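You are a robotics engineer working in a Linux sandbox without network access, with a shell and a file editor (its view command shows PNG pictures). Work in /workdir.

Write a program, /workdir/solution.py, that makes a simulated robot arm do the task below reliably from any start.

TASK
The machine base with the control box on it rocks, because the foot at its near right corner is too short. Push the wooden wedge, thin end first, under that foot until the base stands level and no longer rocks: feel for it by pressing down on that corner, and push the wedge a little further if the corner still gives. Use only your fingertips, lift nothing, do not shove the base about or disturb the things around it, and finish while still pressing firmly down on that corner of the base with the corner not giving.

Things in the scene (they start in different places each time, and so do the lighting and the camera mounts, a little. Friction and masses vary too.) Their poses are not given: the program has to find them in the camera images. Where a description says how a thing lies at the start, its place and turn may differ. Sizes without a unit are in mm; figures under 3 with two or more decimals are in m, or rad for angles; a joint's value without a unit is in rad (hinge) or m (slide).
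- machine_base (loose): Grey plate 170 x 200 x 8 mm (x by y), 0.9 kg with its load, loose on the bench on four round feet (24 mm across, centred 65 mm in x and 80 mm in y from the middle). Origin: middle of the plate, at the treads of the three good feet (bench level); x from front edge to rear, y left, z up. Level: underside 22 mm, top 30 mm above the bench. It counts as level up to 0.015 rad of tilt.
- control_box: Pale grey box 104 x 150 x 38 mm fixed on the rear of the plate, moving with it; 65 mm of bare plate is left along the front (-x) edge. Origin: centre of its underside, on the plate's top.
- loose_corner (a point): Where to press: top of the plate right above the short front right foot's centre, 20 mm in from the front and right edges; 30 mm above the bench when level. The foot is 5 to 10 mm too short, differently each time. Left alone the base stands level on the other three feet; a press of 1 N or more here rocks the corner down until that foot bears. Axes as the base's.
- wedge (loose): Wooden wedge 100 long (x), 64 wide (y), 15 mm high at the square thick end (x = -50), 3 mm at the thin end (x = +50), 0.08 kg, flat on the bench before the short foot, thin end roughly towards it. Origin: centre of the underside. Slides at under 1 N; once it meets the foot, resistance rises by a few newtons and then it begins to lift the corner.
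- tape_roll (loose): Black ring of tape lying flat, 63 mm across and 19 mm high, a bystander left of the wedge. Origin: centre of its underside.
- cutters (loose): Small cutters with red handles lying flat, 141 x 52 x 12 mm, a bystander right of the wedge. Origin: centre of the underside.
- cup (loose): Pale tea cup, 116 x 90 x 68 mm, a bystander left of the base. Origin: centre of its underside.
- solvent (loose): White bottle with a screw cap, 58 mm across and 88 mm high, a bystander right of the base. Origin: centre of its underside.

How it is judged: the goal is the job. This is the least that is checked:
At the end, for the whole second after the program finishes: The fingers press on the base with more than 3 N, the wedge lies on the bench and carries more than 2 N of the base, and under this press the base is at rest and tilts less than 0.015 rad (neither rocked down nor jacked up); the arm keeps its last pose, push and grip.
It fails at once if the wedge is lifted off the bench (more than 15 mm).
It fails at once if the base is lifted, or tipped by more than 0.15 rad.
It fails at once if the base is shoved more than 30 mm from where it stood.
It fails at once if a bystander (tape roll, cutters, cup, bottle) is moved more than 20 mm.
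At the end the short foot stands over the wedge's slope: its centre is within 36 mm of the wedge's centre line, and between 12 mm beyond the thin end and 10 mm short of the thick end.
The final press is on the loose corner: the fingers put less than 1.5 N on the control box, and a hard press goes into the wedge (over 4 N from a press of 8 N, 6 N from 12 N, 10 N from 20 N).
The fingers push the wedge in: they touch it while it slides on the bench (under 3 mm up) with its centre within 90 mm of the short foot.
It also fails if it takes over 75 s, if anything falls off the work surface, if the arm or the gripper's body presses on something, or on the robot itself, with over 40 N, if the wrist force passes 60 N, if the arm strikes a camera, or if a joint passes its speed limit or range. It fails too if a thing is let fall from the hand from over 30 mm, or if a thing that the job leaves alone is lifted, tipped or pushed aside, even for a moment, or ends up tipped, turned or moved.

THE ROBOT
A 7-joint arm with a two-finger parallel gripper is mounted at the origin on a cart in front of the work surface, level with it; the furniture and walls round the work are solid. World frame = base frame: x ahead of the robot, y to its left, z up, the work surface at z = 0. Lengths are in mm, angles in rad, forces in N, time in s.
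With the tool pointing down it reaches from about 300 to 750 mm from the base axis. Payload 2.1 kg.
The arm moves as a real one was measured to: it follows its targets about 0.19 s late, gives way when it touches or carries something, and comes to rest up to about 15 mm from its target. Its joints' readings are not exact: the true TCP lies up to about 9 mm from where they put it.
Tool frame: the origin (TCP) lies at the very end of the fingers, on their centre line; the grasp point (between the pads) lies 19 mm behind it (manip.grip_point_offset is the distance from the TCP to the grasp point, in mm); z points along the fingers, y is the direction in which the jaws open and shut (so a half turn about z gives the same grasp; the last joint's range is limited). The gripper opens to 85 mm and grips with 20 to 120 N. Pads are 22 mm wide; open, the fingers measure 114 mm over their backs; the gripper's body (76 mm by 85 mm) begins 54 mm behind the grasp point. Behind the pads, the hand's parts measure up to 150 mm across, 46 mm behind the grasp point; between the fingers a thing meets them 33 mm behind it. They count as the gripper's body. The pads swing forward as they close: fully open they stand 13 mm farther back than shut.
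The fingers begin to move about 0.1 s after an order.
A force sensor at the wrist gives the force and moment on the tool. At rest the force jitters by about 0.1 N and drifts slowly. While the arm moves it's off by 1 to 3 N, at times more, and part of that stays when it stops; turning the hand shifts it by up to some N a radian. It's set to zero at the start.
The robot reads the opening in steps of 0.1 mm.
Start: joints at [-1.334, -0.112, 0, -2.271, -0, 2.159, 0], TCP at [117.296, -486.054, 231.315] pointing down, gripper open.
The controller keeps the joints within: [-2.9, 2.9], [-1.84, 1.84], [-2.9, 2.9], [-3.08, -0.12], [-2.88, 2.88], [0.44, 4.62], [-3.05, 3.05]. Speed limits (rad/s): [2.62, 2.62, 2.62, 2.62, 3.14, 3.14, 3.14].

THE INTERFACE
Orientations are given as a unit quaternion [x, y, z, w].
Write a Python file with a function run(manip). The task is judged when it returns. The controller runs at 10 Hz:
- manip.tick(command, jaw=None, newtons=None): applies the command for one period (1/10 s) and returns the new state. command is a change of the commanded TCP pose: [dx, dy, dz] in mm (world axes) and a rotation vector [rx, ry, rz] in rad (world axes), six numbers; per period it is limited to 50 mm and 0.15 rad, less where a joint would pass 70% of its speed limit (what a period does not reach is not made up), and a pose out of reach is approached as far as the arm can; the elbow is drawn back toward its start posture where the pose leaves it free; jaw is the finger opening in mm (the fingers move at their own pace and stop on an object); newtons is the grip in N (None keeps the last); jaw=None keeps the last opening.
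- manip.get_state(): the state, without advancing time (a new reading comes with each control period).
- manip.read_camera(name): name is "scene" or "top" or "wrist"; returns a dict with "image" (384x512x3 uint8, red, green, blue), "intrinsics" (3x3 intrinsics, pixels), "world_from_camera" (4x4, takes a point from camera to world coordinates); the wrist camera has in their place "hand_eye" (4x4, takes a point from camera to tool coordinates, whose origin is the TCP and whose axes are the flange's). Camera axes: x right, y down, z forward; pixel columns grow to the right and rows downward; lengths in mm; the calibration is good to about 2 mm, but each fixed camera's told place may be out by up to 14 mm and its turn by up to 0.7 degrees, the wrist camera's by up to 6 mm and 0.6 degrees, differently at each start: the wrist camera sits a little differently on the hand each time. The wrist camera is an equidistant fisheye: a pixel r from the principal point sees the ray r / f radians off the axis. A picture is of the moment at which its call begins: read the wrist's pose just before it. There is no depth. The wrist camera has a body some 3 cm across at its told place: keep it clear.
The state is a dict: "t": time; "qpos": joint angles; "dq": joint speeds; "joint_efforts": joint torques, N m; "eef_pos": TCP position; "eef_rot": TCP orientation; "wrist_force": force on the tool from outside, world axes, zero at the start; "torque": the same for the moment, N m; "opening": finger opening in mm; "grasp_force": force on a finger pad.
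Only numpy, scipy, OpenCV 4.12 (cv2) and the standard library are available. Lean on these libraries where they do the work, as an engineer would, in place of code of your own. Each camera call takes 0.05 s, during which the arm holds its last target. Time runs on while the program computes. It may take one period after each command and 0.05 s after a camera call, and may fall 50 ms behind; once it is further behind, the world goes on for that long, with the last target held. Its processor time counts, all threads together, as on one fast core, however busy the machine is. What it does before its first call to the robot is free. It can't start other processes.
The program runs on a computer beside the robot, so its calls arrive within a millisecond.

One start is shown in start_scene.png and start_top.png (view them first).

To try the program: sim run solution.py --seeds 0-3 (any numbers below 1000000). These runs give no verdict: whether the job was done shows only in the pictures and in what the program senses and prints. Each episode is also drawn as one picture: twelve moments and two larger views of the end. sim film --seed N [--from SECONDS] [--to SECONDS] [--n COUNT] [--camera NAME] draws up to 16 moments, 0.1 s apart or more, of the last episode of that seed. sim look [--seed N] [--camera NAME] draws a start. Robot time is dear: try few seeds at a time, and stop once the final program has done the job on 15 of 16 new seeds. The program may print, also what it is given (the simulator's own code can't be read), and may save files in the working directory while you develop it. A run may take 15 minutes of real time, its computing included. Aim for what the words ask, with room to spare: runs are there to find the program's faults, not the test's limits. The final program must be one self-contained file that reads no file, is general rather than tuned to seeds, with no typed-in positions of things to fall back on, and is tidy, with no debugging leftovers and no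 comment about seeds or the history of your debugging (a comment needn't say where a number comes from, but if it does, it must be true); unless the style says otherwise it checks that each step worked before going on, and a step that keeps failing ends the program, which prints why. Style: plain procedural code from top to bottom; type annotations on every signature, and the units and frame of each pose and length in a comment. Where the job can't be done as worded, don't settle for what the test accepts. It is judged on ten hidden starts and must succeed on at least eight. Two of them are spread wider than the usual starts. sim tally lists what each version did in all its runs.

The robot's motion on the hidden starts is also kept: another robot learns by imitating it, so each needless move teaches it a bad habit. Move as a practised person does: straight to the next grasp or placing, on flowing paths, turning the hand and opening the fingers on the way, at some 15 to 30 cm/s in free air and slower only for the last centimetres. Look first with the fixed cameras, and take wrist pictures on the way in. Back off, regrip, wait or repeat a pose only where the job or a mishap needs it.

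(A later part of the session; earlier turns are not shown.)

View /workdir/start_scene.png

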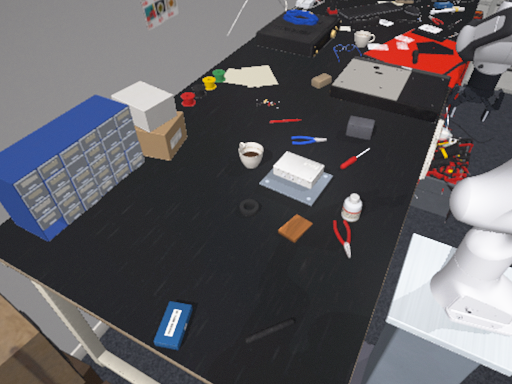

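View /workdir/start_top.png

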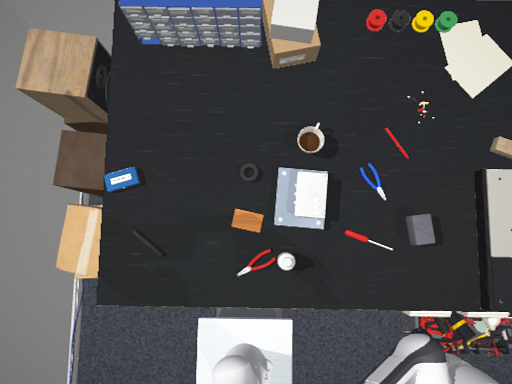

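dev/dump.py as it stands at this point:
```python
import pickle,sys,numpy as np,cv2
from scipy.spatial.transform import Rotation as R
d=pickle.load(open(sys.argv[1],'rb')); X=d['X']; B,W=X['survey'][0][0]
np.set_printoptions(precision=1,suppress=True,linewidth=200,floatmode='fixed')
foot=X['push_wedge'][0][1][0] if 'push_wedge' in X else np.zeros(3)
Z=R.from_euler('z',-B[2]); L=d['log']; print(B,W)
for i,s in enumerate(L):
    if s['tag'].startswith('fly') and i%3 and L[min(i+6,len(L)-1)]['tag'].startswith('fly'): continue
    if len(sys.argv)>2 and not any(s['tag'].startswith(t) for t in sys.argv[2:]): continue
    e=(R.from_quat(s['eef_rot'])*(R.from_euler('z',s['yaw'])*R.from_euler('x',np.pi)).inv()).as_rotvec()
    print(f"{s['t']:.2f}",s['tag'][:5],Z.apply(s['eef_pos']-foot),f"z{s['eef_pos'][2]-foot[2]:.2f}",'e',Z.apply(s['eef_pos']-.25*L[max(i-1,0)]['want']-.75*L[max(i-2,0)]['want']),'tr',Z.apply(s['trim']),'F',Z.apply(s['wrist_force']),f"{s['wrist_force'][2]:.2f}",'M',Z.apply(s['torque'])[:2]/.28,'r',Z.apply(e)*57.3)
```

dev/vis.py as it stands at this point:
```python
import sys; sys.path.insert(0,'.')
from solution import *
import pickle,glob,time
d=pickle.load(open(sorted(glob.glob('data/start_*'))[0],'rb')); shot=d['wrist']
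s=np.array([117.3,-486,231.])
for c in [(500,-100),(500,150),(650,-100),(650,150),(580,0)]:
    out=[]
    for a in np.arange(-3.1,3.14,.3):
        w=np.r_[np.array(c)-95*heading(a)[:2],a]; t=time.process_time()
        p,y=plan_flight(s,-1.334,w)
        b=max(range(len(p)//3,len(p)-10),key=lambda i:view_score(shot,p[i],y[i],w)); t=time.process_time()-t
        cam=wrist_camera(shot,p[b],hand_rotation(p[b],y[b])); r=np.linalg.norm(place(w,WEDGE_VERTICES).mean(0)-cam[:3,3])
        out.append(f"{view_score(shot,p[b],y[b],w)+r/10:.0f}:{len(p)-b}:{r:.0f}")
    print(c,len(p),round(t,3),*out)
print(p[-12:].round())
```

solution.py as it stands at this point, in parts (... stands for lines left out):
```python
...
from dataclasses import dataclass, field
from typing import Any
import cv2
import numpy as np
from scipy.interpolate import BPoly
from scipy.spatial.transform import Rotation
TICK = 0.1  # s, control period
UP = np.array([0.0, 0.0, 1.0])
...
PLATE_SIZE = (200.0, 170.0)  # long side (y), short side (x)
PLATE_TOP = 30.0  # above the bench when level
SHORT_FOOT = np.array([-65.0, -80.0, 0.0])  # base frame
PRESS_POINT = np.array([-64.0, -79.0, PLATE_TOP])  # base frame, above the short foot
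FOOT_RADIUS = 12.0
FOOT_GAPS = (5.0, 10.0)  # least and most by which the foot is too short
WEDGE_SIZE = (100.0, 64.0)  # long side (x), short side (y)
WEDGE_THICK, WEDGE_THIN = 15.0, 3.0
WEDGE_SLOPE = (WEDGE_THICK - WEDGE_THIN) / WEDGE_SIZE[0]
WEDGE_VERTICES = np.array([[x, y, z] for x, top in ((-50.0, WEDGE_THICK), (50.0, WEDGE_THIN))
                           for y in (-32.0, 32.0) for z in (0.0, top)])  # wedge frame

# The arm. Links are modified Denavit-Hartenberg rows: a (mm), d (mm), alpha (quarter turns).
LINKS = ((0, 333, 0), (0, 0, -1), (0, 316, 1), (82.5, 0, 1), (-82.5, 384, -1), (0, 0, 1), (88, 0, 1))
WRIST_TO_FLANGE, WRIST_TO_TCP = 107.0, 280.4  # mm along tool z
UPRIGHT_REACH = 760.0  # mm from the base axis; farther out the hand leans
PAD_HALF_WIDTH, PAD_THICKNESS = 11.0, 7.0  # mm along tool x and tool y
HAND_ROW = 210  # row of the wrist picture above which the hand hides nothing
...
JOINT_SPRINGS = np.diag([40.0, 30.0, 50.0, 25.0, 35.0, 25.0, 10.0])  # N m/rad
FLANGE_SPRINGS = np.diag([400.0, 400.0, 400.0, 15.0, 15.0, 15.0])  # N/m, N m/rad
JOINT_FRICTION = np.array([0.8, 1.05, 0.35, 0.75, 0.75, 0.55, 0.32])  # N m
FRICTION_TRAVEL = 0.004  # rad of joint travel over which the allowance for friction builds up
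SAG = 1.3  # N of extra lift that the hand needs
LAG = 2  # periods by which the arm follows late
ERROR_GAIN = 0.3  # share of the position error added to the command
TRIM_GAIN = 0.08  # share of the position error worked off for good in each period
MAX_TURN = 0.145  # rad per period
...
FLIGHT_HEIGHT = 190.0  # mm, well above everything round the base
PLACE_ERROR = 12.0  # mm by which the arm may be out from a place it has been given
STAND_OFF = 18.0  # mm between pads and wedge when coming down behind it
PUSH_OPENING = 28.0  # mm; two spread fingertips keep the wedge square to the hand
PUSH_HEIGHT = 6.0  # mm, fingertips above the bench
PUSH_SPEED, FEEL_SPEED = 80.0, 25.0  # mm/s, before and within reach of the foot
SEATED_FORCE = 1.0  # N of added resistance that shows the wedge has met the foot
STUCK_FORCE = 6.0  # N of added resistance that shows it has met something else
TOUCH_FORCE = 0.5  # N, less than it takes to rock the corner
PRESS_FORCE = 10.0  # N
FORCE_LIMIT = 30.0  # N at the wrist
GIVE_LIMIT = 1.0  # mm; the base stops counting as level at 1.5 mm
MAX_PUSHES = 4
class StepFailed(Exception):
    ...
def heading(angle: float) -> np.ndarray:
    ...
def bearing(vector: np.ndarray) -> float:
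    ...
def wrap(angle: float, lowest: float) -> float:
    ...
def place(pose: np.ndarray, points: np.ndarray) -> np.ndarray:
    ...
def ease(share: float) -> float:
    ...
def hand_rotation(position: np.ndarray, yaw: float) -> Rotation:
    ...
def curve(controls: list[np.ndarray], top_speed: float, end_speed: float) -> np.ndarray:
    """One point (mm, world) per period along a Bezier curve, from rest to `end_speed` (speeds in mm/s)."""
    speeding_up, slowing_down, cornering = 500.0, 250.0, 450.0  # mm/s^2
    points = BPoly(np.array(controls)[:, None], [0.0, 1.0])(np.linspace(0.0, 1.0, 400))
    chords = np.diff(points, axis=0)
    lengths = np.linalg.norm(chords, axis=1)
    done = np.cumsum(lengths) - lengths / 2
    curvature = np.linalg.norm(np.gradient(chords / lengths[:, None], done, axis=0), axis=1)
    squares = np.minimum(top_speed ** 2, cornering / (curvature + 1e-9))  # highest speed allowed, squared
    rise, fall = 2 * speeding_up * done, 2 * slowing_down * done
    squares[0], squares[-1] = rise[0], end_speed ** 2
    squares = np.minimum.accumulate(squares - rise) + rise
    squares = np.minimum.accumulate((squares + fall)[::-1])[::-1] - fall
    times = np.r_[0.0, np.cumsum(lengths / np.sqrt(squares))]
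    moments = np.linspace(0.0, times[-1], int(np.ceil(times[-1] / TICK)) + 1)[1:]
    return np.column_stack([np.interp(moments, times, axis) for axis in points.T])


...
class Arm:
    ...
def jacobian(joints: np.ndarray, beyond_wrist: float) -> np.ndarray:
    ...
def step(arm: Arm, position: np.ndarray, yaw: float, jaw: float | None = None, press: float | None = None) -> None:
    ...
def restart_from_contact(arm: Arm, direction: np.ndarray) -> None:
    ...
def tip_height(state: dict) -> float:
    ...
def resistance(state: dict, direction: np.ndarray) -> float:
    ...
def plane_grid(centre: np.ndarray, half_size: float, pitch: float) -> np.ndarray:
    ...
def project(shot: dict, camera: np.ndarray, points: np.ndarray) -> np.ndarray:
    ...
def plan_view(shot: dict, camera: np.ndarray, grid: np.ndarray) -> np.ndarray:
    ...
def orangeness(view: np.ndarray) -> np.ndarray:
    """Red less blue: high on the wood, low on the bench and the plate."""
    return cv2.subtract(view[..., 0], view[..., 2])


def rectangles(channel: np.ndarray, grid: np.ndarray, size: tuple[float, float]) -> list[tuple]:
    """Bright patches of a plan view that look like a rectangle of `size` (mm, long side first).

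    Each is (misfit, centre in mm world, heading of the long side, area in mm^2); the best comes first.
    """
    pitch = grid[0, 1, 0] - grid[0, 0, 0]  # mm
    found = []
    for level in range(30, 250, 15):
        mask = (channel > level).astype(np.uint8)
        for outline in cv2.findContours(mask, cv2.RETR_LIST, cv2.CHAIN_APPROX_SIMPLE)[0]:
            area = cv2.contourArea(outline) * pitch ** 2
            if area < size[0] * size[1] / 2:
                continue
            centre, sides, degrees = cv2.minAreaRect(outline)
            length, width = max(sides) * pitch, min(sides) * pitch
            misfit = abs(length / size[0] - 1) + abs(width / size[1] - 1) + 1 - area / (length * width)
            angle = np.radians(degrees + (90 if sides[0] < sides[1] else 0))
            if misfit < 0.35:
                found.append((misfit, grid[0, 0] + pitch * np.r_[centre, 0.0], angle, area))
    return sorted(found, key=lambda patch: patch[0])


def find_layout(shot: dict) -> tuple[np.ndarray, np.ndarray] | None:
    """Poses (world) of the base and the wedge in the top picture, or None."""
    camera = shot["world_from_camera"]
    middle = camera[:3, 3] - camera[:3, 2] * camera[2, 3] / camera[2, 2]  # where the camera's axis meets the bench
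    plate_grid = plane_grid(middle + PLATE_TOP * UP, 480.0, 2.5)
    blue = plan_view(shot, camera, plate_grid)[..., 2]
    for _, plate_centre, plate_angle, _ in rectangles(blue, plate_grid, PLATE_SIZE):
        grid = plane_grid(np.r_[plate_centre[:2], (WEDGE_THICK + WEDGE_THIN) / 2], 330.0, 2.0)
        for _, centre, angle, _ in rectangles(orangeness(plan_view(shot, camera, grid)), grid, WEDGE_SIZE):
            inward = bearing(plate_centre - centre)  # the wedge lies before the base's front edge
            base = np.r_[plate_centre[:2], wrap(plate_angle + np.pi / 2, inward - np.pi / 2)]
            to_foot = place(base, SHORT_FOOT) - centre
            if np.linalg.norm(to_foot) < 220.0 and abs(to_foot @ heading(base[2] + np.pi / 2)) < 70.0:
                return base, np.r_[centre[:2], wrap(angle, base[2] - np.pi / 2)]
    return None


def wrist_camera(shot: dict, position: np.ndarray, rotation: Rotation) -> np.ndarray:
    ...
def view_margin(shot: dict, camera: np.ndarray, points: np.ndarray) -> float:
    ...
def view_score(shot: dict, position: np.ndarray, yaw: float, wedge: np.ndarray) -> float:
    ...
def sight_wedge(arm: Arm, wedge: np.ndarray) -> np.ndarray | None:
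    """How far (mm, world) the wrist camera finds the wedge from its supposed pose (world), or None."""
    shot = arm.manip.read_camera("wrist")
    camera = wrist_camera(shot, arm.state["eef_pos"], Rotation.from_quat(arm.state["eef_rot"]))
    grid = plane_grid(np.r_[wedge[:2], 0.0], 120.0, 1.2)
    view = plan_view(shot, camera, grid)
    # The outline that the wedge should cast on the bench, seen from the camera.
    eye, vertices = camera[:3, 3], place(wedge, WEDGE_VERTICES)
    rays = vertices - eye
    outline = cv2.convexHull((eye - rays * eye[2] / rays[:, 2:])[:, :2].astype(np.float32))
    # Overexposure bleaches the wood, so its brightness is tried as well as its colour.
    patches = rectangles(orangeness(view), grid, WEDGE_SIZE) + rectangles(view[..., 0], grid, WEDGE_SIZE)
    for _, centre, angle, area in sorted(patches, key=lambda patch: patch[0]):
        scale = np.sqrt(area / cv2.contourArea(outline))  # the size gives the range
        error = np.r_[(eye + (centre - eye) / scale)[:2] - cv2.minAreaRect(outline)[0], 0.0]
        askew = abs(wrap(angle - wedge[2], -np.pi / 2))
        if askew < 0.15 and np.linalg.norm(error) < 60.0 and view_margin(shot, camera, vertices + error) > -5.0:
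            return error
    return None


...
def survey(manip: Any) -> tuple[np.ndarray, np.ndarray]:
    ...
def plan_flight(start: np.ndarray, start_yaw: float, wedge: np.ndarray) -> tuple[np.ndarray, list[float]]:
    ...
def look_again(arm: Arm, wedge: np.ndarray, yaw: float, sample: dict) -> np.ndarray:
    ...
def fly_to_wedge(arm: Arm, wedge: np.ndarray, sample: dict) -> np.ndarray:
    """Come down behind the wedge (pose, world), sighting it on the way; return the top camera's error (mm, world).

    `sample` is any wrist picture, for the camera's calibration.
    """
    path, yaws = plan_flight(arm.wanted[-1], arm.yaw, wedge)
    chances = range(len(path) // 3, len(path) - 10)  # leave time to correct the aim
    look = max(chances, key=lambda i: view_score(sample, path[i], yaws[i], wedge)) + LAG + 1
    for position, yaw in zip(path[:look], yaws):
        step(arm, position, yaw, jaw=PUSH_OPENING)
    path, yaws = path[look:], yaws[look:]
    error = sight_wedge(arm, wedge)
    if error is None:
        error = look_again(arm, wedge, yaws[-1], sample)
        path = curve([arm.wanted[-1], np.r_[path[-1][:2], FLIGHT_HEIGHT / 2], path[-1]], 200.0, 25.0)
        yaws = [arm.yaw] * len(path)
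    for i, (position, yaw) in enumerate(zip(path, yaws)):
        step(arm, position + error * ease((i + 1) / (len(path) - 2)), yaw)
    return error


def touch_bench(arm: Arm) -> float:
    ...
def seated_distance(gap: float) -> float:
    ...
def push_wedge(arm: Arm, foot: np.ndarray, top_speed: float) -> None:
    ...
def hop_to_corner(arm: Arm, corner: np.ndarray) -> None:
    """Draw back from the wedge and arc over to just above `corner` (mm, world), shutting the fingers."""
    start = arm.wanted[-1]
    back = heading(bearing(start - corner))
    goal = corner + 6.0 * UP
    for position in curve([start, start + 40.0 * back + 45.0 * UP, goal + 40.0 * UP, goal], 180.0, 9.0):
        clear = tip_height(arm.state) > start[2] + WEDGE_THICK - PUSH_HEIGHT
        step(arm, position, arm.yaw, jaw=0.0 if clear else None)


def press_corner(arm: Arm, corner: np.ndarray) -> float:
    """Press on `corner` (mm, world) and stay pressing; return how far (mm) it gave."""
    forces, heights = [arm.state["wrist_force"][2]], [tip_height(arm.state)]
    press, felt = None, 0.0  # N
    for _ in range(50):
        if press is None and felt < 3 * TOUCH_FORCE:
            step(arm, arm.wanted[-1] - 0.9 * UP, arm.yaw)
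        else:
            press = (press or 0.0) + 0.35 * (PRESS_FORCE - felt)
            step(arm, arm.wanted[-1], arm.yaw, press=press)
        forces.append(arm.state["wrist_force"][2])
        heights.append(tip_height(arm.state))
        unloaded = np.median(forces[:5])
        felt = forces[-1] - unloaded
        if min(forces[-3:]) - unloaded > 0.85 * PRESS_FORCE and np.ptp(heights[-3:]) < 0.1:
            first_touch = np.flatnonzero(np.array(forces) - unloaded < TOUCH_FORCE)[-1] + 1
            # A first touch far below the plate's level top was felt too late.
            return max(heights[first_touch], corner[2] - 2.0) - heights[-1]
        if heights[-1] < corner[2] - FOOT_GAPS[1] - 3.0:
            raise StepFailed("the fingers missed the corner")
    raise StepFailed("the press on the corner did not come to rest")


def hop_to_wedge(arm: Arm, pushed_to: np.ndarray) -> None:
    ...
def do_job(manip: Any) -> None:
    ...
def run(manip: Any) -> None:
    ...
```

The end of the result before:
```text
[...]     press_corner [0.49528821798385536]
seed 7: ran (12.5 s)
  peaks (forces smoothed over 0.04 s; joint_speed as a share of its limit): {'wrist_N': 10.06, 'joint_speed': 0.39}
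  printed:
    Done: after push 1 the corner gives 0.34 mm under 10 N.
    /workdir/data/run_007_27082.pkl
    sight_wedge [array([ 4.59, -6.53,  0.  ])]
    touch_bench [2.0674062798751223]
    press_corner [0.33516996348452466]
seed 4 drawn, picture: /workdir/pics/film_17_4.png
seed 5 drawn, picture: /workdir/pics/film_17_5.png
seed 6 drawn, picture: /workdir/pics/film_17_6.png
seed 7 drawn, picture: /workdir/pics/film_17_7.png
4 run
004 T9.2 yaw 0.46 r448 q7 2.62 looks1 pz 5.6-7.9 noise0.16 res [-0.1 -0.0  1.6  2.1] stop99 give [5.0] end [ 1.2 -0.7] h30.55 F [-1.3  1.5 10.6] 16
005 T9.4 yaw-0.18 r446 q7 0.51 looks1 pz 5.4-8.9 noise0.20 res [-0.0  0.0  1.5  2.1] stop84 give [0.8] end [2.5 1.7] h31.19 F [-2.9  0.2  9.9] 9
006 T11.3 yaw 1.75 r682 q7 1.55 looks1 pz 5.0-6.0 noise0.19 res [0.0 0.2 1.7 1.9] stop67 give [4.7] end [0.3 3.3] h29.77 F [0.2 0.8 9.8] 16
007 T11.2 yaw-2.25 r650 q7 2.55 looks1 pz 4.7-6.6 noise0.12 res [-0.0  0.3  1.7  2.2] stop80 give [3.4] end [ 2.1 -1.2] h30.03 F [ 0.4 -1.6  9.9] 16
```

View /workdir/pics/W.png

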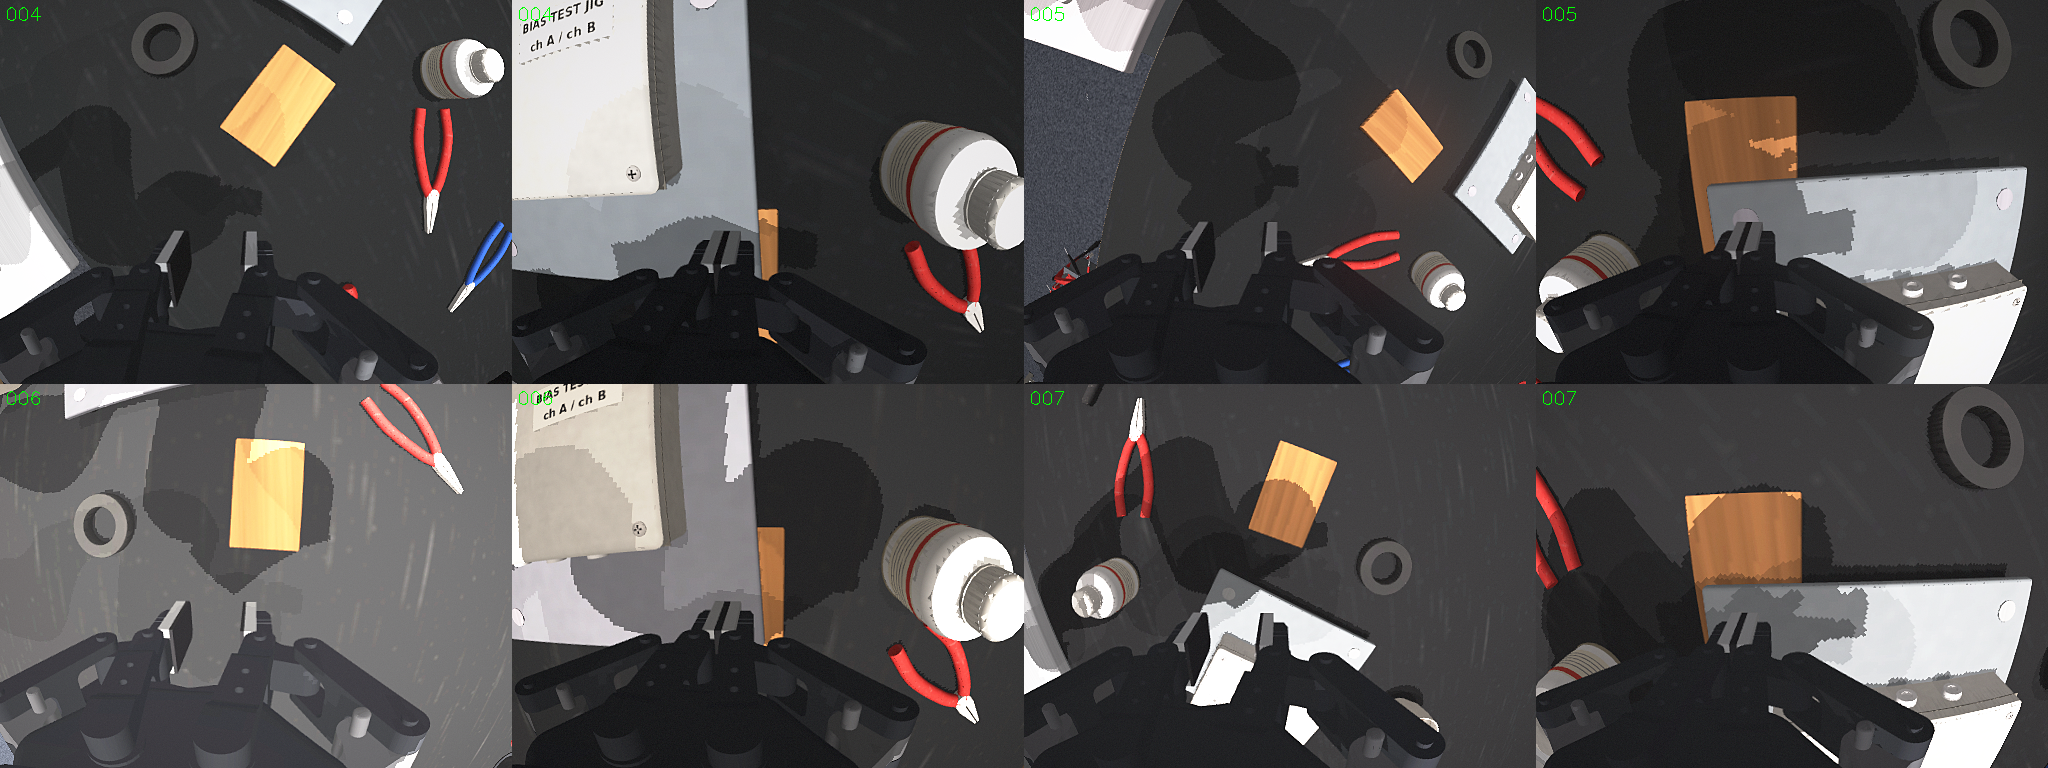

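```bash
cd /workdir; export OMP_NUM_THREADS=1; python3 dev/dump.py data/run_005* hop press | tail -20
cat > dev/under.py <<'E'

STOP=114.
_res=resistance; _pw=push_wedge; _N=[0,0]; _sw=sight_wedge
def push_wedge(arm,foot,v):
    _X['foot']=foot; _N[0]+=1; return _pw(arm,foot,v)
def resistance(s,d):
    return _res(s,d)+(3 if _N[0]==1 and (_X['foot']-s['eef_pos'])@d<STOP else 0)
def sight_wedge(arm,w):
    _N[1]+=1; r=_sw(arm,w); print('sight',r); return None if _N[1]==1 else r
E
cat solution.py dev/wrap.py dev/under.py > dev/t.py; sim run dev/t.py --seeds 4-4;  sim run dev/t.py --seeds 114-114; for i in 008 009; do python3 dev/dump.py data/run_$i* press | cut -c1-140; done
```

```text
7.53 hop_t [-86.5   4.5  13.0] z12.99 e [ 3.6  0.7 -4.7] tr [ 0.5  2.8 -0.1] F [ 0.2  0.0 -0.4] -0.43 M [0.1 0.2] r [-0.3  0.3 -0.1]
7.62 hop_t [-86.0   4.6  21.4] z21.37 e [ 4.9  0.8 -5.3] tr [ 0.5  2.8 -0.1] F [0.4 0.3 0.0] 0.05 M [0.0 0.0] r [-0.1  0.2 -0.2]
7.72 hop_t [-83.8   4.3  31.6] z31.55 e [ 3.2  0.6 -3.7] tr [ 0.5  2.8 -0.1] F [0.1 0.0 0.3] 0.34 M [0.0 0.3] r [ 0.0  0.1 -0.3]
7.83 hop_t [-77.3   3.8  41.4] z41.42 e [ 0.6  0.5 -2.1] tr [ 0.5  2.8 -0.1] F [-0.0 -0.2  0.3] 0.26 M [0.1 0.3] r [ 0.0 -0.0 -0.3]
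7.92 hop_t [-66.5   3.3  50.4] z50.43 e [-3.2  0.4 -0.1] tr [ 0.5  2.8 -0.1] F [-0.1  1.1 -0.0] -0.03 M [0.0 0.3] r [ 0.0 -0.1 -0.3]
8.03 hop_t [-52.9   3.0  58.2] z58.20 e [-6.2  0.5  3.4] tr [ 0.5  2.8 -0.1] F [0.1 0.3 1.1] 1.09 M [0.1 0.2] r [-0.0 -0.3 -0.3]
8.12 hop_t [-38.4   2.8  62.3] z62.28 e [-7.0  0.8  6.4] tr [ 0.5  2.8 -0.1] F [ 0.8 -0.3  0.4] 0.43 M [0.1 0.0] r [-0.0 -0.4 -0.3]
8.22 hop_t [-24.9   2.6  61.6] z61.60 e [-6.4  1.0  7.2] tr [ 0.8  2.7 -0.6] F [1.2 0.0 0.9] 0.91 M [ 0.1 -0.0] r [-0.1 -0.5 -0.3]
8.32 hop_t [-13.7   2.4  56.6] z56.58 e [-5.1  1.1  5.8] tr [ 1.1  2.6 -1.1] F [0.8 0.6 0.4] 0.37 M [0.1 0.0] r [-0.2 -0.4 -0.3]
8.43 hop_t [-5.6  2.3 48.6] z48.62 e [-3.2  1.2  3.0] tr [ 1.3  2.6 -1.5] F [-0.2 -0.0 -0.1] -0.06 M [ 0.1 -0.1] r [-0.2 -0.4 -0.3]
8.53 hop_t [-1.6  2.2 40.2] z40.20 e [-1.9  1.2 -0.4] tr [ 1.5  2.5 -1.6] F [-0.2 -0.5 -0.7] -0.74 M [0.1 0.0] r [-0.3 -0.1 -0.3]
8.62 press [ 0.5  2.1 34.2] z34.17 e [-0.4  1.1 -3.1] tr [ 1.6  2.4 -1.5] F [ 0.5 -0.4 -0.6] -0.65 M [0.1 0.1] r [-0.3  0.0 -0.3]
8.72 press [ 1.7  1.9 31.6] z31.59 e [ 0.7  0.9 -4.2] tr [ 1.7  2.3 -1.2] F [-5.3  0.4  7.7] 7.75 M [0.5 6.3] r [-0.4  0.1 -0.3]
8.82 press [ 2.5  1.9 32.1] z32.12 e [ 1.5  0.9 -2.8] tr [ 1.7  2.3 -1.2] F [0.4 0.1 0.2] 0.17 M [0.1 0.1] r [-0.4 -0.0 -0.3]
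8.93 press [ 2.8  1.7 32.4] z32.36 e [ 1.8  0.7 -1.8] tr [ 1.7  2.3 -1.2] F [ 0.4 -0.0  0.5] 0.48 M [0.1 0.1] r [-0.5 -0.0 -0.3]
9.03 press [ 2.5  1.7 31.3] z31.33 e [ 1.5  0.7 -2.9] tr [ 1.7  2.3 -1.2] F [-2.3  0.3  8.1] 8.12 M [0.4 2.8] r [-0.5  0.0 -0.3]
9.12 press [ 2.5  1.7 31.3] z31.30 e [ 1.5  0.7 -2.9] tr [ 1.7  2.3 -1.2] F [-2.6 -0.3  8.7] 8.66 M [-0.2  3.1] r [-0.6  0.0 -0.2]
9.22 press [ 2.5  1.7 31.3] z31.30 e [ 1.5  0.7 -2.9] tr [ 1.7  2.3 -1.2] F [-2.6  0.1  9.1] 9.12 M [0.2 3.2] r [-0.6  0.0 -0.2]
9.32 press [ 2.5  1.6 31.2] z31.24 e [ 1.5  0.6 -3.0] tr [ 1.7  2.3 -1.2] F [-2.8  0.1  9.7] 9.66 M [0.2 3.3] r [-0.6  0.0 -0.2]
9.43 press [ 2.5  1.7 31.3] z31.27 e [ 1.5  0.7 -2.9] tr [ 1.7  2.3 -1.2] F [-2.9  0.2  9.9] 9.94 M [0.3 3.3] r [-0.7  0.0 -0.2]
seed 4: ran (18.55 s)
  peaks (forces smoothed over 0.04 s; joint_speed as a share of its limit): {'wrist_N': 11.45, 'joint_speed': 0.26}
  printed:
    sight [ 22.89219304 -10.85514749   0.        ]
    sight [ 18.2019881  -14.77416064   0.        ]
    Done: after push 2 the corner gives 0.18 mm under 10 N.
    /workdir/data/run_008_31604.pkl
    sight_wedge [None, array([ 18.2 , -14.77,   0.  ])]
    touch_bench [1.8305817006597083]
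    press_corner [3.032508237442773, 0.1800812859807479]
seed 4 drawn, picture: /workdir/pics/film_18_4.png
1 run
seed 114: ran (20.55 s)
  peaks (forces smoothed over 0.04 s; joint_speed as a share of its limit): {'wrist_N': 10.63, 'joint_speed': 0.3}
  printed:
    sight [32.79505593 12.33959945  0.        ]
    sight [26.37935371  6.40642271  0.        ]
    Done: after push 2 the corner gives 0.39 mm under 10 N.
    /workdir/data/run_009_11343.pkl
    sight_wedge [None, array([26.38,  6.41,  0.  ])]
    touch_bench [3.002414938530396]
    press_corner [2.664472528952505, 0.39335660443759934]
seed 114 drawn, picture: /workdir/pics/film_19_114.png
1 run
[679.9 -39.0  -0.2] [489.9 -88.0  -0.3]
9.90 press [ 0.9  1.3 34.7] z34.66 e [-0.0  0.3 -2.6] tr [ 1.6  1.2 -1.4] F [-0.2 -0.3 -0.0] -0.03 M [0.2 0.0] r [-0.3 -0.1 -0.3]
10.00 press [ 1.9  1.2 32.3] z32.27 e [ 0.9  0.2 -3.5] tr [ 1.6  1.2 -1.1] F [ 0.5 -0.1 -0.1] -0.05 M [0.1 0.1] r [-0.4 -0.0 -0.3]
10.10 press [ 2.6  1.1 32.0] z32.01 e [ 1.6  0.1 -2.9] tr [ 1.5  1.1 -0.8] F [ 0.3  0.2 -0.2] -0.17 M [0.1 0.2] r [-0.4 -0.0 -0.3]
10.20 press [ 3.0  0.9 32.3] z32.27 e [ 2.0 -0.1 -1.7] tr [ 1.4  1.1 -0.6] F [0.4 0.3 0.3] 0.28 M [0.2 0.1] r [-0.5 -0.1 -0.3]
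10.30 press [ 3.0  0.8 32.3] z32.27 e [ 2.0 -0.2 -0.8] tr [ 1.2  1.1 -0.4] F [0.2 0.1 0.0] 0.04 M [0.1 0.1] r [-0.5 -0.1 -0.3]
10.40 press [ 2.9  0.8 32.2] z32.20 e [ 1.9 -0.2  0.0] tr [ 1.0  1.2 -0.4] F [0.2 0.3 0.2] 0.20 M [0.1 0.1] r [-0.5 -0.1 -0.3]
10.50 press [ 2.7  0.7 31.7] z31.68 e [ 1.7 -0.3  0.4] tr [ 0.9  1.2 -0.3] F [ 0.0 -0.1  0.2] 0.16 M [0.1 0.1] r [-0.6 -0.0 -0.3]
10.60 press [ 2.6  0.6 31.1] z31.12 e [ 1.6 -0.4  0.7] tr [ 0.7  1.2 -0.4] F [-0.1  0.1  1.4] 1.38 M [0.2 0.6] r [-0.6 -0.0 -0.3]
10.70 press [ 2.6  0.6 31.0] z31.00 e [ 1.6 -0.4  1.5] tr [ 0.6  1.2 -0.4] F [-0.3  0.1  1.8] 1.75 M [0.1 0.7] r [-0.6 -0.0 -0.3]
10.80 press [ 2.5  0.5 30.8] z30.79 e [ 1.5 -0.5  2.2] tr [ 0.6  1.2 -0.4] F [-0.2 -0.1  2.0] 2.00 M [0.1 0.6] r [-0.7  0.0 -0.2]
10.90 press [ 2.1  0.3 29.5] z29.46 e [ 1.1 -0.7  1.6] tr [ 0.6  1.2 -0.4] F [-0.2 -0.1  2.4] 2.45 M [-0.2  0.2] r [-0.7  0.1 -0.3]
11.00 press [ 1.9  0.1 28.1] z28.11 e [ 0.9 -0.9  0.2] tr [ 0.6  1.2 -0.4] F [-3.2  0.0 10.4] 10.42 M [-0.1  3.7] r [-0.7  0.1 -0.3]
11.10 press [ 1.9  0.1 28.1] z28.11 e [ 0.9 -0.9  0.2] tr [ 0.6  1.2 -0.4] F [-3.2  0.1 10.7] 10.69 M [0.2 3.6] r [-0.7  0.1 -0.3]
11.20 press [ 1.9  0.0 28.1] z28.11 e [ 0.9 -1.0  0.2] tr [ 0.6  1.2 -0.4] F [-3.1  0.1 10.8] 10.82 M [0.1 3.6] r [-0.8  0.1 -0.3]
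16.50 press [ 0.5  2.0 34.1] z34.13 e [-0.4  1.0 -3.1] tr [ 1.6  1.4 -1.6] F [ 0.5 -0.1 -0.3] -0.25 M [0.1 0.0] r [-0.2  0.1 -0.2]
16.60 press [ 1.6  1.9 31.5] z31.47 e [ 0.6  0.9 -4.3] tr [ 1.6  1.3 -1.4] F [-3.8 -0.4  6.5] 6.46 M [-0.1  5.0] r [-0.2  0.1 -0.2]
16.70 press [ 2.4  1.9 32.0] z31.97 e [ 1.4  0.9 -2.9] tr [ 1.6  1.3 -1.4] F [0.7 0.0 0.2] 0.18 M [0.0 0.1] r [-0.2  0.0 -0.2]
16.80 press [ 2.6  1.9 32.0] z32.03 e [ 1.6  0.9 -2.2] tr [ 1.6  1.3 -1.4] F [0.5 0.0 0.6] 0.55 M [0.0 0.0] r [-0.2  0.0 -0.2]
16.90 press [ 2.4  1.8 31.2] z31.20 e [ 1.4  0.8 -3.0] tr [ 1.6  1.3 -1.4] F [-2.4  0.1  7.2] 7.21 M [0.3 2.9] r [-0.2  0.1 -0.2]
17.00 press [ 2.3  1.9 31.1] z31.11 e [ 1.3  0.9 -3.1] tr [ 1.6  1.3 -1.4] F [-2.6  0.2  9.0] 8.96 M [0.3 2.9] r [-0.2  0.1 -0.2]
17.10 press [ 2.3  1.9 31.1] z31.06 e [ 1.3  0.9 -3.1] tr [ 1.6  1.3 -1.4] F [-2.7 -0.1  9.7] 9.74 M [-0.1  3.0] r [-0.2  0.1 -0.2]
17.20 press [ 2.3  1.9 31.0] z31.02 e [ 1.3  0.9 -3.2] tr [ 1.6  1.3 -1.4] F [-2.8 -0.1 10.1] 10.13 M [-0.1  3.0] r [-0.2  0.1 -0.2]
[514.2 -50.6  -3.0] [676.4  52.6  -3.0]
11.00 press [ 4.2 -0.1 37.9] z37.88 e [ 3.3 -1.1  0.6] tr [ 3.2 -1.0  1.8] F [ 0.3 -0.6 -0.2] -0.22 M [-0.1 -0.3] r [-0.1 -0.2 -0.2]
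11.10 press [ 4.7  0.1 36.4] z36.36 e [ 3.7 -0.9  0.6] tr [ 2.9 -1.0  1.7] F [ 0.2 -0.4 -0.2] -0.21 M [-0.0 -0.2] r [-0.1 -0.2 -0.2]
11.20 press [ 4.5  0.5 35.8] z35.77 e [ 3.5 -0.5  0.9] tr [ 2.6 -0.9  1.7] F [ 0.0 -0.4 -0.3] -0.29 M [ 0.0 -0.1] r [-0.1 -0.1 -0.3]
11.30 press [ 4.3  0.6 35.3] z35.32 e [ 3.3 -0.4  1.3] tr [ 2.3 -0.8  1.7] F [-0.1 -0.5  0.2] 0.24 M [-0.0 -0.1] r [-0.1 -0.1 -0.3]
11.40 press [ 4.2  0.7 34.6] z34.63 e [ 3.2 -0.3  1.6] tr [ 2.1 -0.8  1.6] F [-0.1 -0.3 -0.1] -0.08 M [ 0.0 -0.2] r [-0.1 -0.0 -0.3]
11.50 press [ 4.3  0.8 33.7] z33.68 e [ 3.3 -0.2  1.5] tr [ 1.8 -0.8  1.5] F [ 0.2 -0.1  0.1] 0.05 M [-0.0 -0.2] r [-0.1 -0.0 -0.3]
11.60 press [ 4.3  0.8 32.6] z32.57 e [ 3.3 -0.2  1.3] tr [ 1.6 -0.8  1.4] F [-0.1 -0.3 -0.1] -0.11 M [-0.0 -0.2] r [-0.1 -0.0 -0.3]
11.70 press [ 4.4  0.9 31.4] z31.39 e [ 3.4 -0.1  1.0] tr [ 1.3 -0.8  1.3] F [-0.1 -0.0 -0.1] -0.10 M [-0.1 -0.1] r [-0.1 -0.0 -0.3]
11.80 press [ 4.5  1.0 30.3] z30.27 e [ 3.5 -0.0  0.8] tr [ 1.0 -0.7  1.2] F [ 0.1 -0.1 -0.2] -0.18 M [-0.0 -0.1] r [-0.1 -0.0 -0.3]
11.90 press [ 4.4  1.0 29.7] z29.65 e [ 3.4 -0.0  1.1] tr [ 0.8 -0.7  1.2] F [ 0.4 -0.8  1.4] 1.37 M [-0.9 -0.5] r [-0.1 -0.0 -0.3]
12.00 press [ 4.4  1.0 29.6] z29.61 e [ 3.4 -0.0  1.9] tr [ 0.8 -0.7  1.2] F [ 0.5 -0.8  1.6] 1.65 M [-0.8 -0.5] r [-0.1 -0.0 -0.3]
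12.10 press [ 4.3  0.8 28.9] z28.85 e [ 3.3 -0.2  1.9] tr [ 0.8 -0.7  1.2] F [-1.1 -1.2  2.3] 2.26 M [-1.2  0.7] r [-0.1 -0.0 -0.3]
12.20 press [ 4.0  0.5 27.0] z27.00 e [ 3.0 -0.5  0.0] tr [ 0.8 -0.7  1.2] F [ 1.2 -1.0 12.6] 12.55 M [-0.4 -1.6] r [-0.1  0.1 -0.3]
12.30 press [ 3.9  0.5 27.0] z27.00 e [ 2.9 -0.5  0.0] tr [ 0.8 -0.7  1.2] F [ 1.7 -1.1 10.7] 10.65 M [-0.8 -2.1] r [-0.1  0.1 -0.3]
12.40 press [ 3.9  0.5 27.0] z27.00 e [ 2.9 -0.5  0.0] tr [ 0.8 -0.7  1.2] F [ 1.7 -1.2 10.4] 10.39 M [-0.6 -2.0] r [-0.1  0.1 -0.3]
17.60 press [ 4.1  1.0 37.3] z37.31 e [3.2 0.0 0.1] tr [ 2.7 -1.8  1.7] F [ 0.2 -0.6 -0.6] -0.62 M [-0.1 -0.2] r [ 0.5 -0.3  0.1]
17.70 press [ 4.6  1.0 35.9] z35.85 e [ 3.6 -0.0  0.1] tr [ 2.5 -1.8  1.8] F [ 0.2 -0.2 -0.6] -0.61 M [-0.2 -0.1] r [ 0.5 -0.2  0.1]
17.80 press [ 4.2  1.0 35.6] z35.57 e [3.2 0.0 0.7] tr [ 2.2 -1.8  1.8] F [ 0.3 -0.5 -0.3] -0.28 M [-0.1 -0.0] r [ 0.5 -0.1  0.1]
17.90 press [ 4.0  1.2 35.4] z35.40 e [3.0 0.2 1.4] tr [ 1.9 -1.8  1.7] F [ 0.3 -0.4 -0.3] -0.27 M [-0.1 -0.1] r [ 0.5 -0.1  0.1]
18.00 press [ 3.9  1.1 34.9] z34.88 e [2.9 0.1 1.8] tr [ 1.7 -1.8  1.6] F [ 0.4 -0.4 -0.4] -0.36 M [-0.1 -0.1] r [ 0.5 -0.1  0.1]
18.10 press [ 3.9  1.1 33.9] z33.92 e [2.9 0.1 1.7] tr [ 1.4 -1.8  1.5] F [ 0.3 -0.4 -0.3] -0.28 M [-0.1 -0.1] r [ 0.5 -0.1  0.1]
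18.20 press [ 4.0  1.1 32.7] z32.70 e [3.0 0.1 1.4] tr [ 1.2 -1.8  1.4] F [ 0.2 -0.7 -0.3] -0.28 M [-0.1 -0.1] r [ 0.5 -0.1  0.1]
18.30 press [ 4.0  1.1 31.4] z31.44 e [3.0 0.1 1.1] tr [ 1.0 -1.8  1.3] F [ 0.2 -0.1 -0.2] -0.17 M [-0.1 -0.1] r [ 0.5 -0.1  0.1]
18.40 press [ 4.1  1.1 30.3] z30.27 e [3.1 0.1 0.8] tr [ 0.7 -1.8  1.2] F [ 0.1 -0.3 -0.3] -0.33 M [-0.1 -0.1] r [ 0.5 -0.1  0.1]
18.50 press [ 4.1  1.1 30.0] z29.98 e [3.1 0.1 1.4] tr [ 0.5 -1.8  1.2] F [ 2.3 -0.5  3.7] 3.68 M [-0.3 -1.9] r [ 0.5 -0.1  0.1]
18.60 press [ 4.1  1.1 30.0] z29.98 e [3.1 0.1 2.3] tr [ 0.5 -1.8  1.2] F [ 2.2 -0.7  3.8] 3.76 M [-0.5 -2.0] r [ 0.5 -0.1  0.1]
18.70 press [ 4.1  1.1 30.0] z29.97 e [3.1 0.1 3.0] tr [ 0.5 -1.8  1.2] F [ 2.2 -0.6  4.2] 4.18 M [-0.5 -2.0] r [ 0.5 -0.1  0.1]
18.80 press [ 4.2  1.1 29.8] z29.84 e [3.2 0.1 2.8] tr [ 0.5 -1.8  1.2] F [ 2.0 -0.7  6.2] 6.21 M [-0.5 -1.8] r [ 0.5 -0.1  0.1]
18.90 press [ 4.2  1.1 29.7] z29.72 e [3.2 0.1 2.7] tr [ 0.5 -1.8  1.2] F [ 1.6 -0.8  7.8] 7.75 M [-0.6 -1.6] r [ 0.5 -0.1  0.1]
19.00 press [ 4.3  1.1 29.6] z29.63 e [3.3 0.1 2.6] tr [ 0.5 -1.8  1.2] F [ 1.7 -0.9  8.7] 8.66 M [-0.7 -1.4] r [ 0.5 -0.1  0.1]
19.10 press [ 4.3  1.1 29.6] z29.63 e [3.3 0.1 2.6] tr [ 0.5 -1.8  1.2] F [ 1.5 -0.9  9.1] 9.11 M [-0.8 -1.4] r [ 0.5 -0.1  0.1]
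19.20 press [ 4.3  1.0 29.6] z29.59 e [3.3 0.0 2.6] tr [ 0.5 -1.8  1.2] F [ 1.5 -0.9  9.3] 9.26 M [-0.7 -1.4] r [ 0.5 -0.1  0.1]
```

```bash
cd /workdir; export OMP_NUM_THREADS=1; cat > dev/sg.py <<'E'
import sys; sys.path.insert(0,'.')
from solution import *
import pickle,glob
np.set_printoptions(precision=1,suppress=True)
T=[]
for f in sorted(glob.glob('data/run_*')):
    d=pickle.load(open(f,'rb')); B,W=d['X']['survey'][0][0]
    for p in [p for p in d['pics'] if p['tag']=='wrist'][1:-1]:
        s=p['state']; cam=wrist_camera(p,s['eef_pos'],Rotation.from_quat(s['eef_rot'])); g=plane_grid(np.r_[W[:2],9.],120.,1.2); v=plan_view(p,cam,g)
        o=f'{f[9:12]} eye {cam[:3,3]-[*W[:2],0]} '
        for ch in (orangeness(v),v[...,0]):
            r=rectangles(ch,g,WEDGE_SIZE)
            o+=f'| {len(r)} '+(f'{r[0][0]:.2f} {(r[0][1]-[*W[:2],0])[:2]} s{np.sqrt(r[0][3]/6400):.3f}-{np.sqrt(max(x[3] for x in r)/6400):.3f} ' if r else '')
        print(o,[x[0] for x in d['X']['sight_wedge']][-1][:2]); T.append(v[...,::-1])
while len(T)%6: T.append(T[0]*0)
cv2.imwrite('pics/V.png',np.vstack([np.hstack(T[i:i+6]) for i in range(0,len(T),6)]))
E
python3 dev/sg.py
```

View /workdir/pics/V.png

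```text
000 eye [-161.9 -126.7  342.1] | 6 0.15 [ 1.8 -7.8] s1.017-1.042 | 11 0.13 [ 1.9 -7.1] s1.017-1.056  [ 6.6 -4.3]
001 eye [ -4.2  -7.7 291.2] | 4 0.12 [ 15.3 -30.4] s1.002-1.013 | 6 0.10 [ 15.7 -30. ] s0.995-1.012  [ 15.7 -30. ]
002 eye [  3.4  -7.2 266.3] | 2 0.12 [2.8 1.4] s1.003-1.007 | 7 0.09 [2.9 1.2] s0.990-1.005  [3.  2.8]
003 eye [ 15.6  -1.7 330.4] | 7 0.04 [ -2.  -14.1] s0.983-1.004 | 12 0.04 [ -2.  -14.2] s0.985-1.009  [ -3.1 -15.8]
004 eye [-17.6   3.8 294.9] | 7 0.10 [ 5.6 -3.6] s0.997-1.015 | 13 0.07 [ 5.8 -3.5] s0.986-1.022  [ 6.9 -3. ]
005 eye [-135.1  -49.4  340.6] | 8 0.07 [ 11.6 -11.7] s0.964-0.988 | 11 0.07 [ 11.7 -11.7] s0.975-0.989  [ 23.  -10.8]
006 eye [ -2.5  -3.9 278. ] | 6 0.06 [10.8 -4.2] s0.983-0.983 | 8 0.03 [11.4 -4.2] s0.983-0.986  [12.3 -3.2]
007 eye [-12.2   4.5 328.1] | 6 0.08 [ 4.9 -5.5] s0.988-1.008 | 8 0.08 [ 5.  -5.5] s0.986-1.010  [ 4.6 -6.5]
008 eye [-135.1  -49.4  340.6] | 8 0.07 [ 11.6 -11.7] s0.964-0.988 | 11 0.07 [ 11.7 -11.7] s0.975-0.988  [ 18.2 -14.8]
008 eye [ -1.6   0.4 330.5] | 5 0.05 [ 16.4 -13.6] s0.975-0.981 | 6 0.05 [ 16.4 -13.6] s0.976-0.980  [ 18.2 -14.8]
009 eye [-186.1 -107.5  344.2] | 7 0.15 [21.7  6.6] s1.007-1.036 | 11 0.15 [21.9  6.8] s1.016-1.046  [26.4  6.4]
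009 eye [ -1.5  -1.9 330.6] | 6 0.08 [25.9  6.2] s0.987-0.999 | 10 0.08 [26.   6.1] s0.982-0.999  [26.4  6.4]
```

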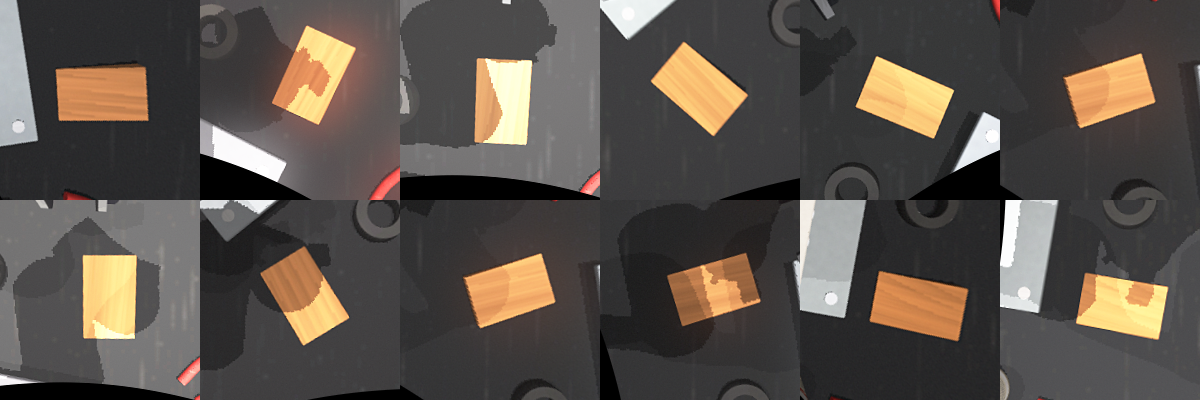

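```bash
cd /workdir; export OMP_NUM_THREADS=1; python3 - <<'E'
s=open('solution.py').read()
def sub(a,b,new):
    global s
    i=s.index(a); j=s.index(b,i); s=s[:i]+new+s[j:]
def rep(a,b):
    global s
    assert a in s,a; s=s.replace(a,b)
sub("    grid = plane_grid(np.r_[wedge[:2], 0.0], 120.0","    return None\n\n\n# ----",'''    supposed = np.r_[wedge[:2], WEDGE_MEAN_TOP]
    grid = plane_grid(supposed, 120.0, 1.2)
    view = plan_view(shot, camera, grid)
    # Overexposure bleaches the wood, so its brightness is tried as well as its colour.
    patches = rectangles(orangeness(view), grid, WEDGE_SIZE) + rectangles(view[..., 0], grid, WEDGE_SIZE)
    for _, centre, angle in sorted(patches, key=lambda patch: patch[0]):
        error = centre - supposed
        askew = abs(wrap(angle - wedge[2], -np.pi / 2))
        whole = view_margin(shot, camera, place(wedge, WEDGE_VERTICES) + error) > -5.0
        if whole and askew < 0.15 and np.linalg.norm(error) < 60.0:
            return error
''')
rep("(WEDGE_THICK + WEDGE_THIN) / 2], 330","WEDGE_MEAN_TOP], 330")
rep("WEDGE_SLOPE =","WEDGE_MEAN_TOP = (WEDGE_THICK + WEDGE_THIN) / 2\nWEDGE_SLOPE =")
rep("plate_angle, _ in","plate_angle in"); rep("centre, angle, _ in","centre, angle in"); rep("angle, area))","angle))")
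rep("heading of the long side, area in mm^2)","heading of the long side)")
rep('''    rise, fall =''','''    squares = np.minimum(squares, (end_speed + 3.5 * (done[-1] - done)) ** 2)  # a soft landing does not overshoot
    rise, fall =''')
rep("    squares[0], squares[-1] = rise[0], end_speed ** 2\n","    squares[0] = rise[0]\n")
rep("goal = corner + 6.0 * UP","goal = corner + 5.0 * UP")
rep('''            first_touch = np.flatnonzero(np.array(forces) - unloaded < TOUCH_FORCE)[-1] + 1
            # A first touch far below the plate's level top was felt too late.
            return max(heights[first_touch], corner[2] - 2.0) - heights[-1]
''','''            loads = np.array(forces) - unloaded
            lasting_touch = np.flatnonzero(loads < TOUCH_FORCE)[-1] + 1
            clear_touch = np.argmax(loads > 3 * TOUCH_FORCE)
            # A first touch far below the plate's level top was felt too late.
            return max(heights[lasting_touch], heights[clear_touch], corner[2] - 2.0) - heights[-1]
''')
rep("len(path) - 10)  # leave","len(path) - 11)  # leave")
open('solution.py','w').write(s)
E
sed -i "s|len(p)-10|len(p)-11|" dev/vis.py; python3 dev/vis.py; python3 dev/tune.py {}; python3 dev/tune.py 4 | tail -34
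```

```text
(500, -100) 37 0.003 45:21:374 45:22:383 45:22:385 45:18:330 45:18:331 45:18:334 45:18:337 45:18:339 45:18:342 45:18:349 45:18:352 45:18:355 45:14:308 45:14:308 44:13:296 45:13:293 45:12:278 44:14:305 45:17:338 45:20:366 45:21:377
(500, 150) 43 0.003 45:20:362 45:21:373 45:22:384 45:22:386 45:17:319 45:17:319 45:17:321 45:17:323 45:18:334 45:18:342 45:18:347 45:18:356 45:18:362 34:12:279 35:12:279 38:12:281 44:12:279 45:12:279 45:13:288 45:16:322 45:19:351
(650, -100) 41 0.003 29:12:269 20:12:271 32:24:422 45:18:329 45:19:344 45:19:350 45:19:355 45:20:370 45:20:380 45:20:384 45:20:389 45:20:395 43:13:296 43:12:282 44:12:279 45:12:278 45:12:278 40:12:279 37:12:274 37:12:271 35:12:269
(650, 150) 46 0.004 34:12:267 30:12:266 23:12:267 26:25:440 45:17:318 45:18:329 45:18:334 45:19:348 45:19:358 45:19:364 44:19:375 45:20:395 45:20:403 34:12:278 36:12:278 41:12:276 45:12:275 45:12:275 45:15:312 44:19:357 35:12:269
(580, 0) 41 0.003 45:22:392 45:23:403 45:23:406 45:17:322 45:18:329 45:18:333 45:18:337 45:18:341 45:19:354 45:19:363 45:19:368 45:19:373 40:12:279 40:12:278 42:12:279 45:12:277 45:12:277 44:12:277 45:17:337 45:20:368 45:21:380
[[717. -52. 138.]
 [729. -47. 122.]
 [737. -44. 103.]
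 [743. -42.  84.]
 [746. -42.  68.]
 [747. -42.  53.]
 [748. -42.  41.]
 [749. -42.  31.]
 [749. -42.  24.]
 [749. -42.  18.]
 [749. -42.  15.]
 [749. -42.  12.]]
{} 
 T R flyz flyerr touchxy touchF pzmin pzmax plat hoperr hopz px py F
[[ 10.9 698.   17.8   5.9   3.4   4.1   4.    7.9   2.5   6.8  38.    2.    1.6  10.4]
 [ 10.5 497.4  17.1   5.6   2.9   4.8   2.9   8.4   3.6   4.   36.    2.    0.2  10.1]
 [ 10.2 530.3  16.1   2.7   2.1   3.8   5.3   6.5   2.5   4.6  37.   -1.4   0.8  10.4]
 [ 11.5 600.2  16.8   2.5   2.9   4.1   4.8   6.8   3.2   5.6  37.7   2.    0.1  10.4]
 [ 10.2 441.   16.4   5.    4.8   6.1   3.9   9.3   2.2   5.5  35.7   2.7  -0.7  10.3]
 [ 10.4 600.7  17.9   4.7   3.8   6.    4.5   6.3   3.8   6.3  38.9   0.6   1.8  10.4]
 [ 11.8 544.8  17.3   2.2   3.8   4.3   5.5   6.7   4.7   2.7  36.6   1.3   0.8  10.1]
 [ 11.1 571.4  16.6   2.2   2.7   5.9   3.6   8.8   3.8   4.2  35.8  -0.6  -2.8  10.2]
 [ 11.5 642.2  17.9   3.5   2.6   4.6   4.5   6.5   2.7   6.8  39.1   2.5   0.1  10.5]
 [ 10.7 542.8  16.8   3.1   3.    6.1   5.5   9.3   4.4   5.2  35.    1.8  -0.5   9.9]
 [ 10.4 662.9  18.2   5.    3.7   5.9   5.5   7.1   4.2   4.9  37.4  -1.6   1.5  10.4]
 [ 11.8 588.5  17.6   2.4   3.1   4.6   4.8   6.4   3.5   4.2  37.8   1.3   0.   10.4]
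 [ 11.3 439.4  17.    6.    4.7   6.3   3.5   9.4   2.5   5.1  34.7   2.4  -1.7  10.3]
 [ 11.5 601.5  17.6   2.5   2.6   4.8   4.3   6.3   3.6   6.1  39.    0.7   2.2  10.4]
 [ 10.7 553.6  16.7   2.3   2.4   4.3   4.    8.    2.9   3.5  36.2   2.    0.5  10.2]
 [ 10.3 542.2  16.6   2.4   2.5   3.7   4.6   5.9   3.1   3.5  37.3  -1.7  -3.   10.1]]
pus [ 0.1 -0.3  0. ] [-97.2  -0.8   6.1] 0.0
hop [ 2.4 -0.4  0. ] [-94.8  -0.9   6.2] 0.0
hop [ 2.2 -0.4  0.1] [-95.   -0.9   6.3] 0.0
hop [ 1.3 -0.2 -1. ] [-97.8  -0.7   7.4] 0.0
hop [ 1.9 -0.3 -3.1] [-101.    -0.9   11.7] 0.0
hop [ 3.3 -1.  -3.9] [-101.2   -1.6   19.4] 0.0
hop [ 3.2 -2.  -2.7] [-98.5  -2.5  28.8] 0.0
hop [ 2.9 -2.6 -1.5] [-91.3  -3.1  38. ] 0.0
hop [ 0.8 -2.8 -0.5] [-79.8  -3.2  46.6] 0.0
hop [-1.6 -2.2  2.2] [-65.8  -2.5  54.5] 0.0
hop [-2.8 -1.2  4.7] [-51.   -1.4  59.5] 0.0
hop [-2.9 -0.2  5.5] [-37.2  -0.4  60.8] 0.0
hop [-2.6  0.4  4.5] [-25.2   0.3  58.5] 0.0
hop [-2.2  0.8  2.4] [-15.7   0.7  53.9] 0.0
hop [-1.6  0.8  0.3] [-8.8  0.8 48.4] 0.0
hop [-1.1  0.7 -1.3] [-4.5  0.7 43.4] 0.0
hop [-0.5  0.5 -2. ] [-1.9  0.5 39.6] 0.0
hop [ 0.2  0.4 -2. ] [-0.3  0.4 37.1] 0.0
hop [ 0.6  0.3 -1.6] [ 0.5  0.3 35.7] 0.0
pre [ 0.8  0.3 -1.1] [ 0.8  0.3 34.8] 0.0
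pre [ 0.9  0.2 -0.8] [ 0.9  0.2 34.2] 0.0
pre [ 0.9  0.1 -0.5] [ 0.9  0.1 33.6] 0.0
pre [ 1.   0.1 -0.4] [ 1.   0.1 32.8] 0.0
pre [ 1.  -0.  -0.3] [ 1. -0. 32.] 0.0
pre [ 1.  -0.1 -0.4] [ 1.  -0.1 31. ] 0.0
pre [ 1.  -0.2 -0.5] [ 1.  -0.2 30. ] 0.0
pre [ 1.6 -0.2  0.4] [ 1.6 -0.2 30. ] 0.3
pre [ 1.9 -0.3  1.2] [ 1.9 -0.3 29.9] 1.7
pre [ 2.1 -0.3  2.1] [ 2.1 -0.3 29.9] 2.6
pre [ 2.3 -0.4  2.8] [ 2.3 -0.4 29.7] 5.5
pre [ 2.4 -0.5  2.7] [ 2.4 -0.5 29.6] 7.9
pre [ 2.5 -0.5  2.6] [ 2.5 -0.5 29.5] 9.1
pre [ 2.6 -0.6  2.6] [ 2.6 -0.6 29.5] 9.9
pre [ 2.7 -0.7  2.6] [ 2.7 -0.7 29.5] 10.3
```

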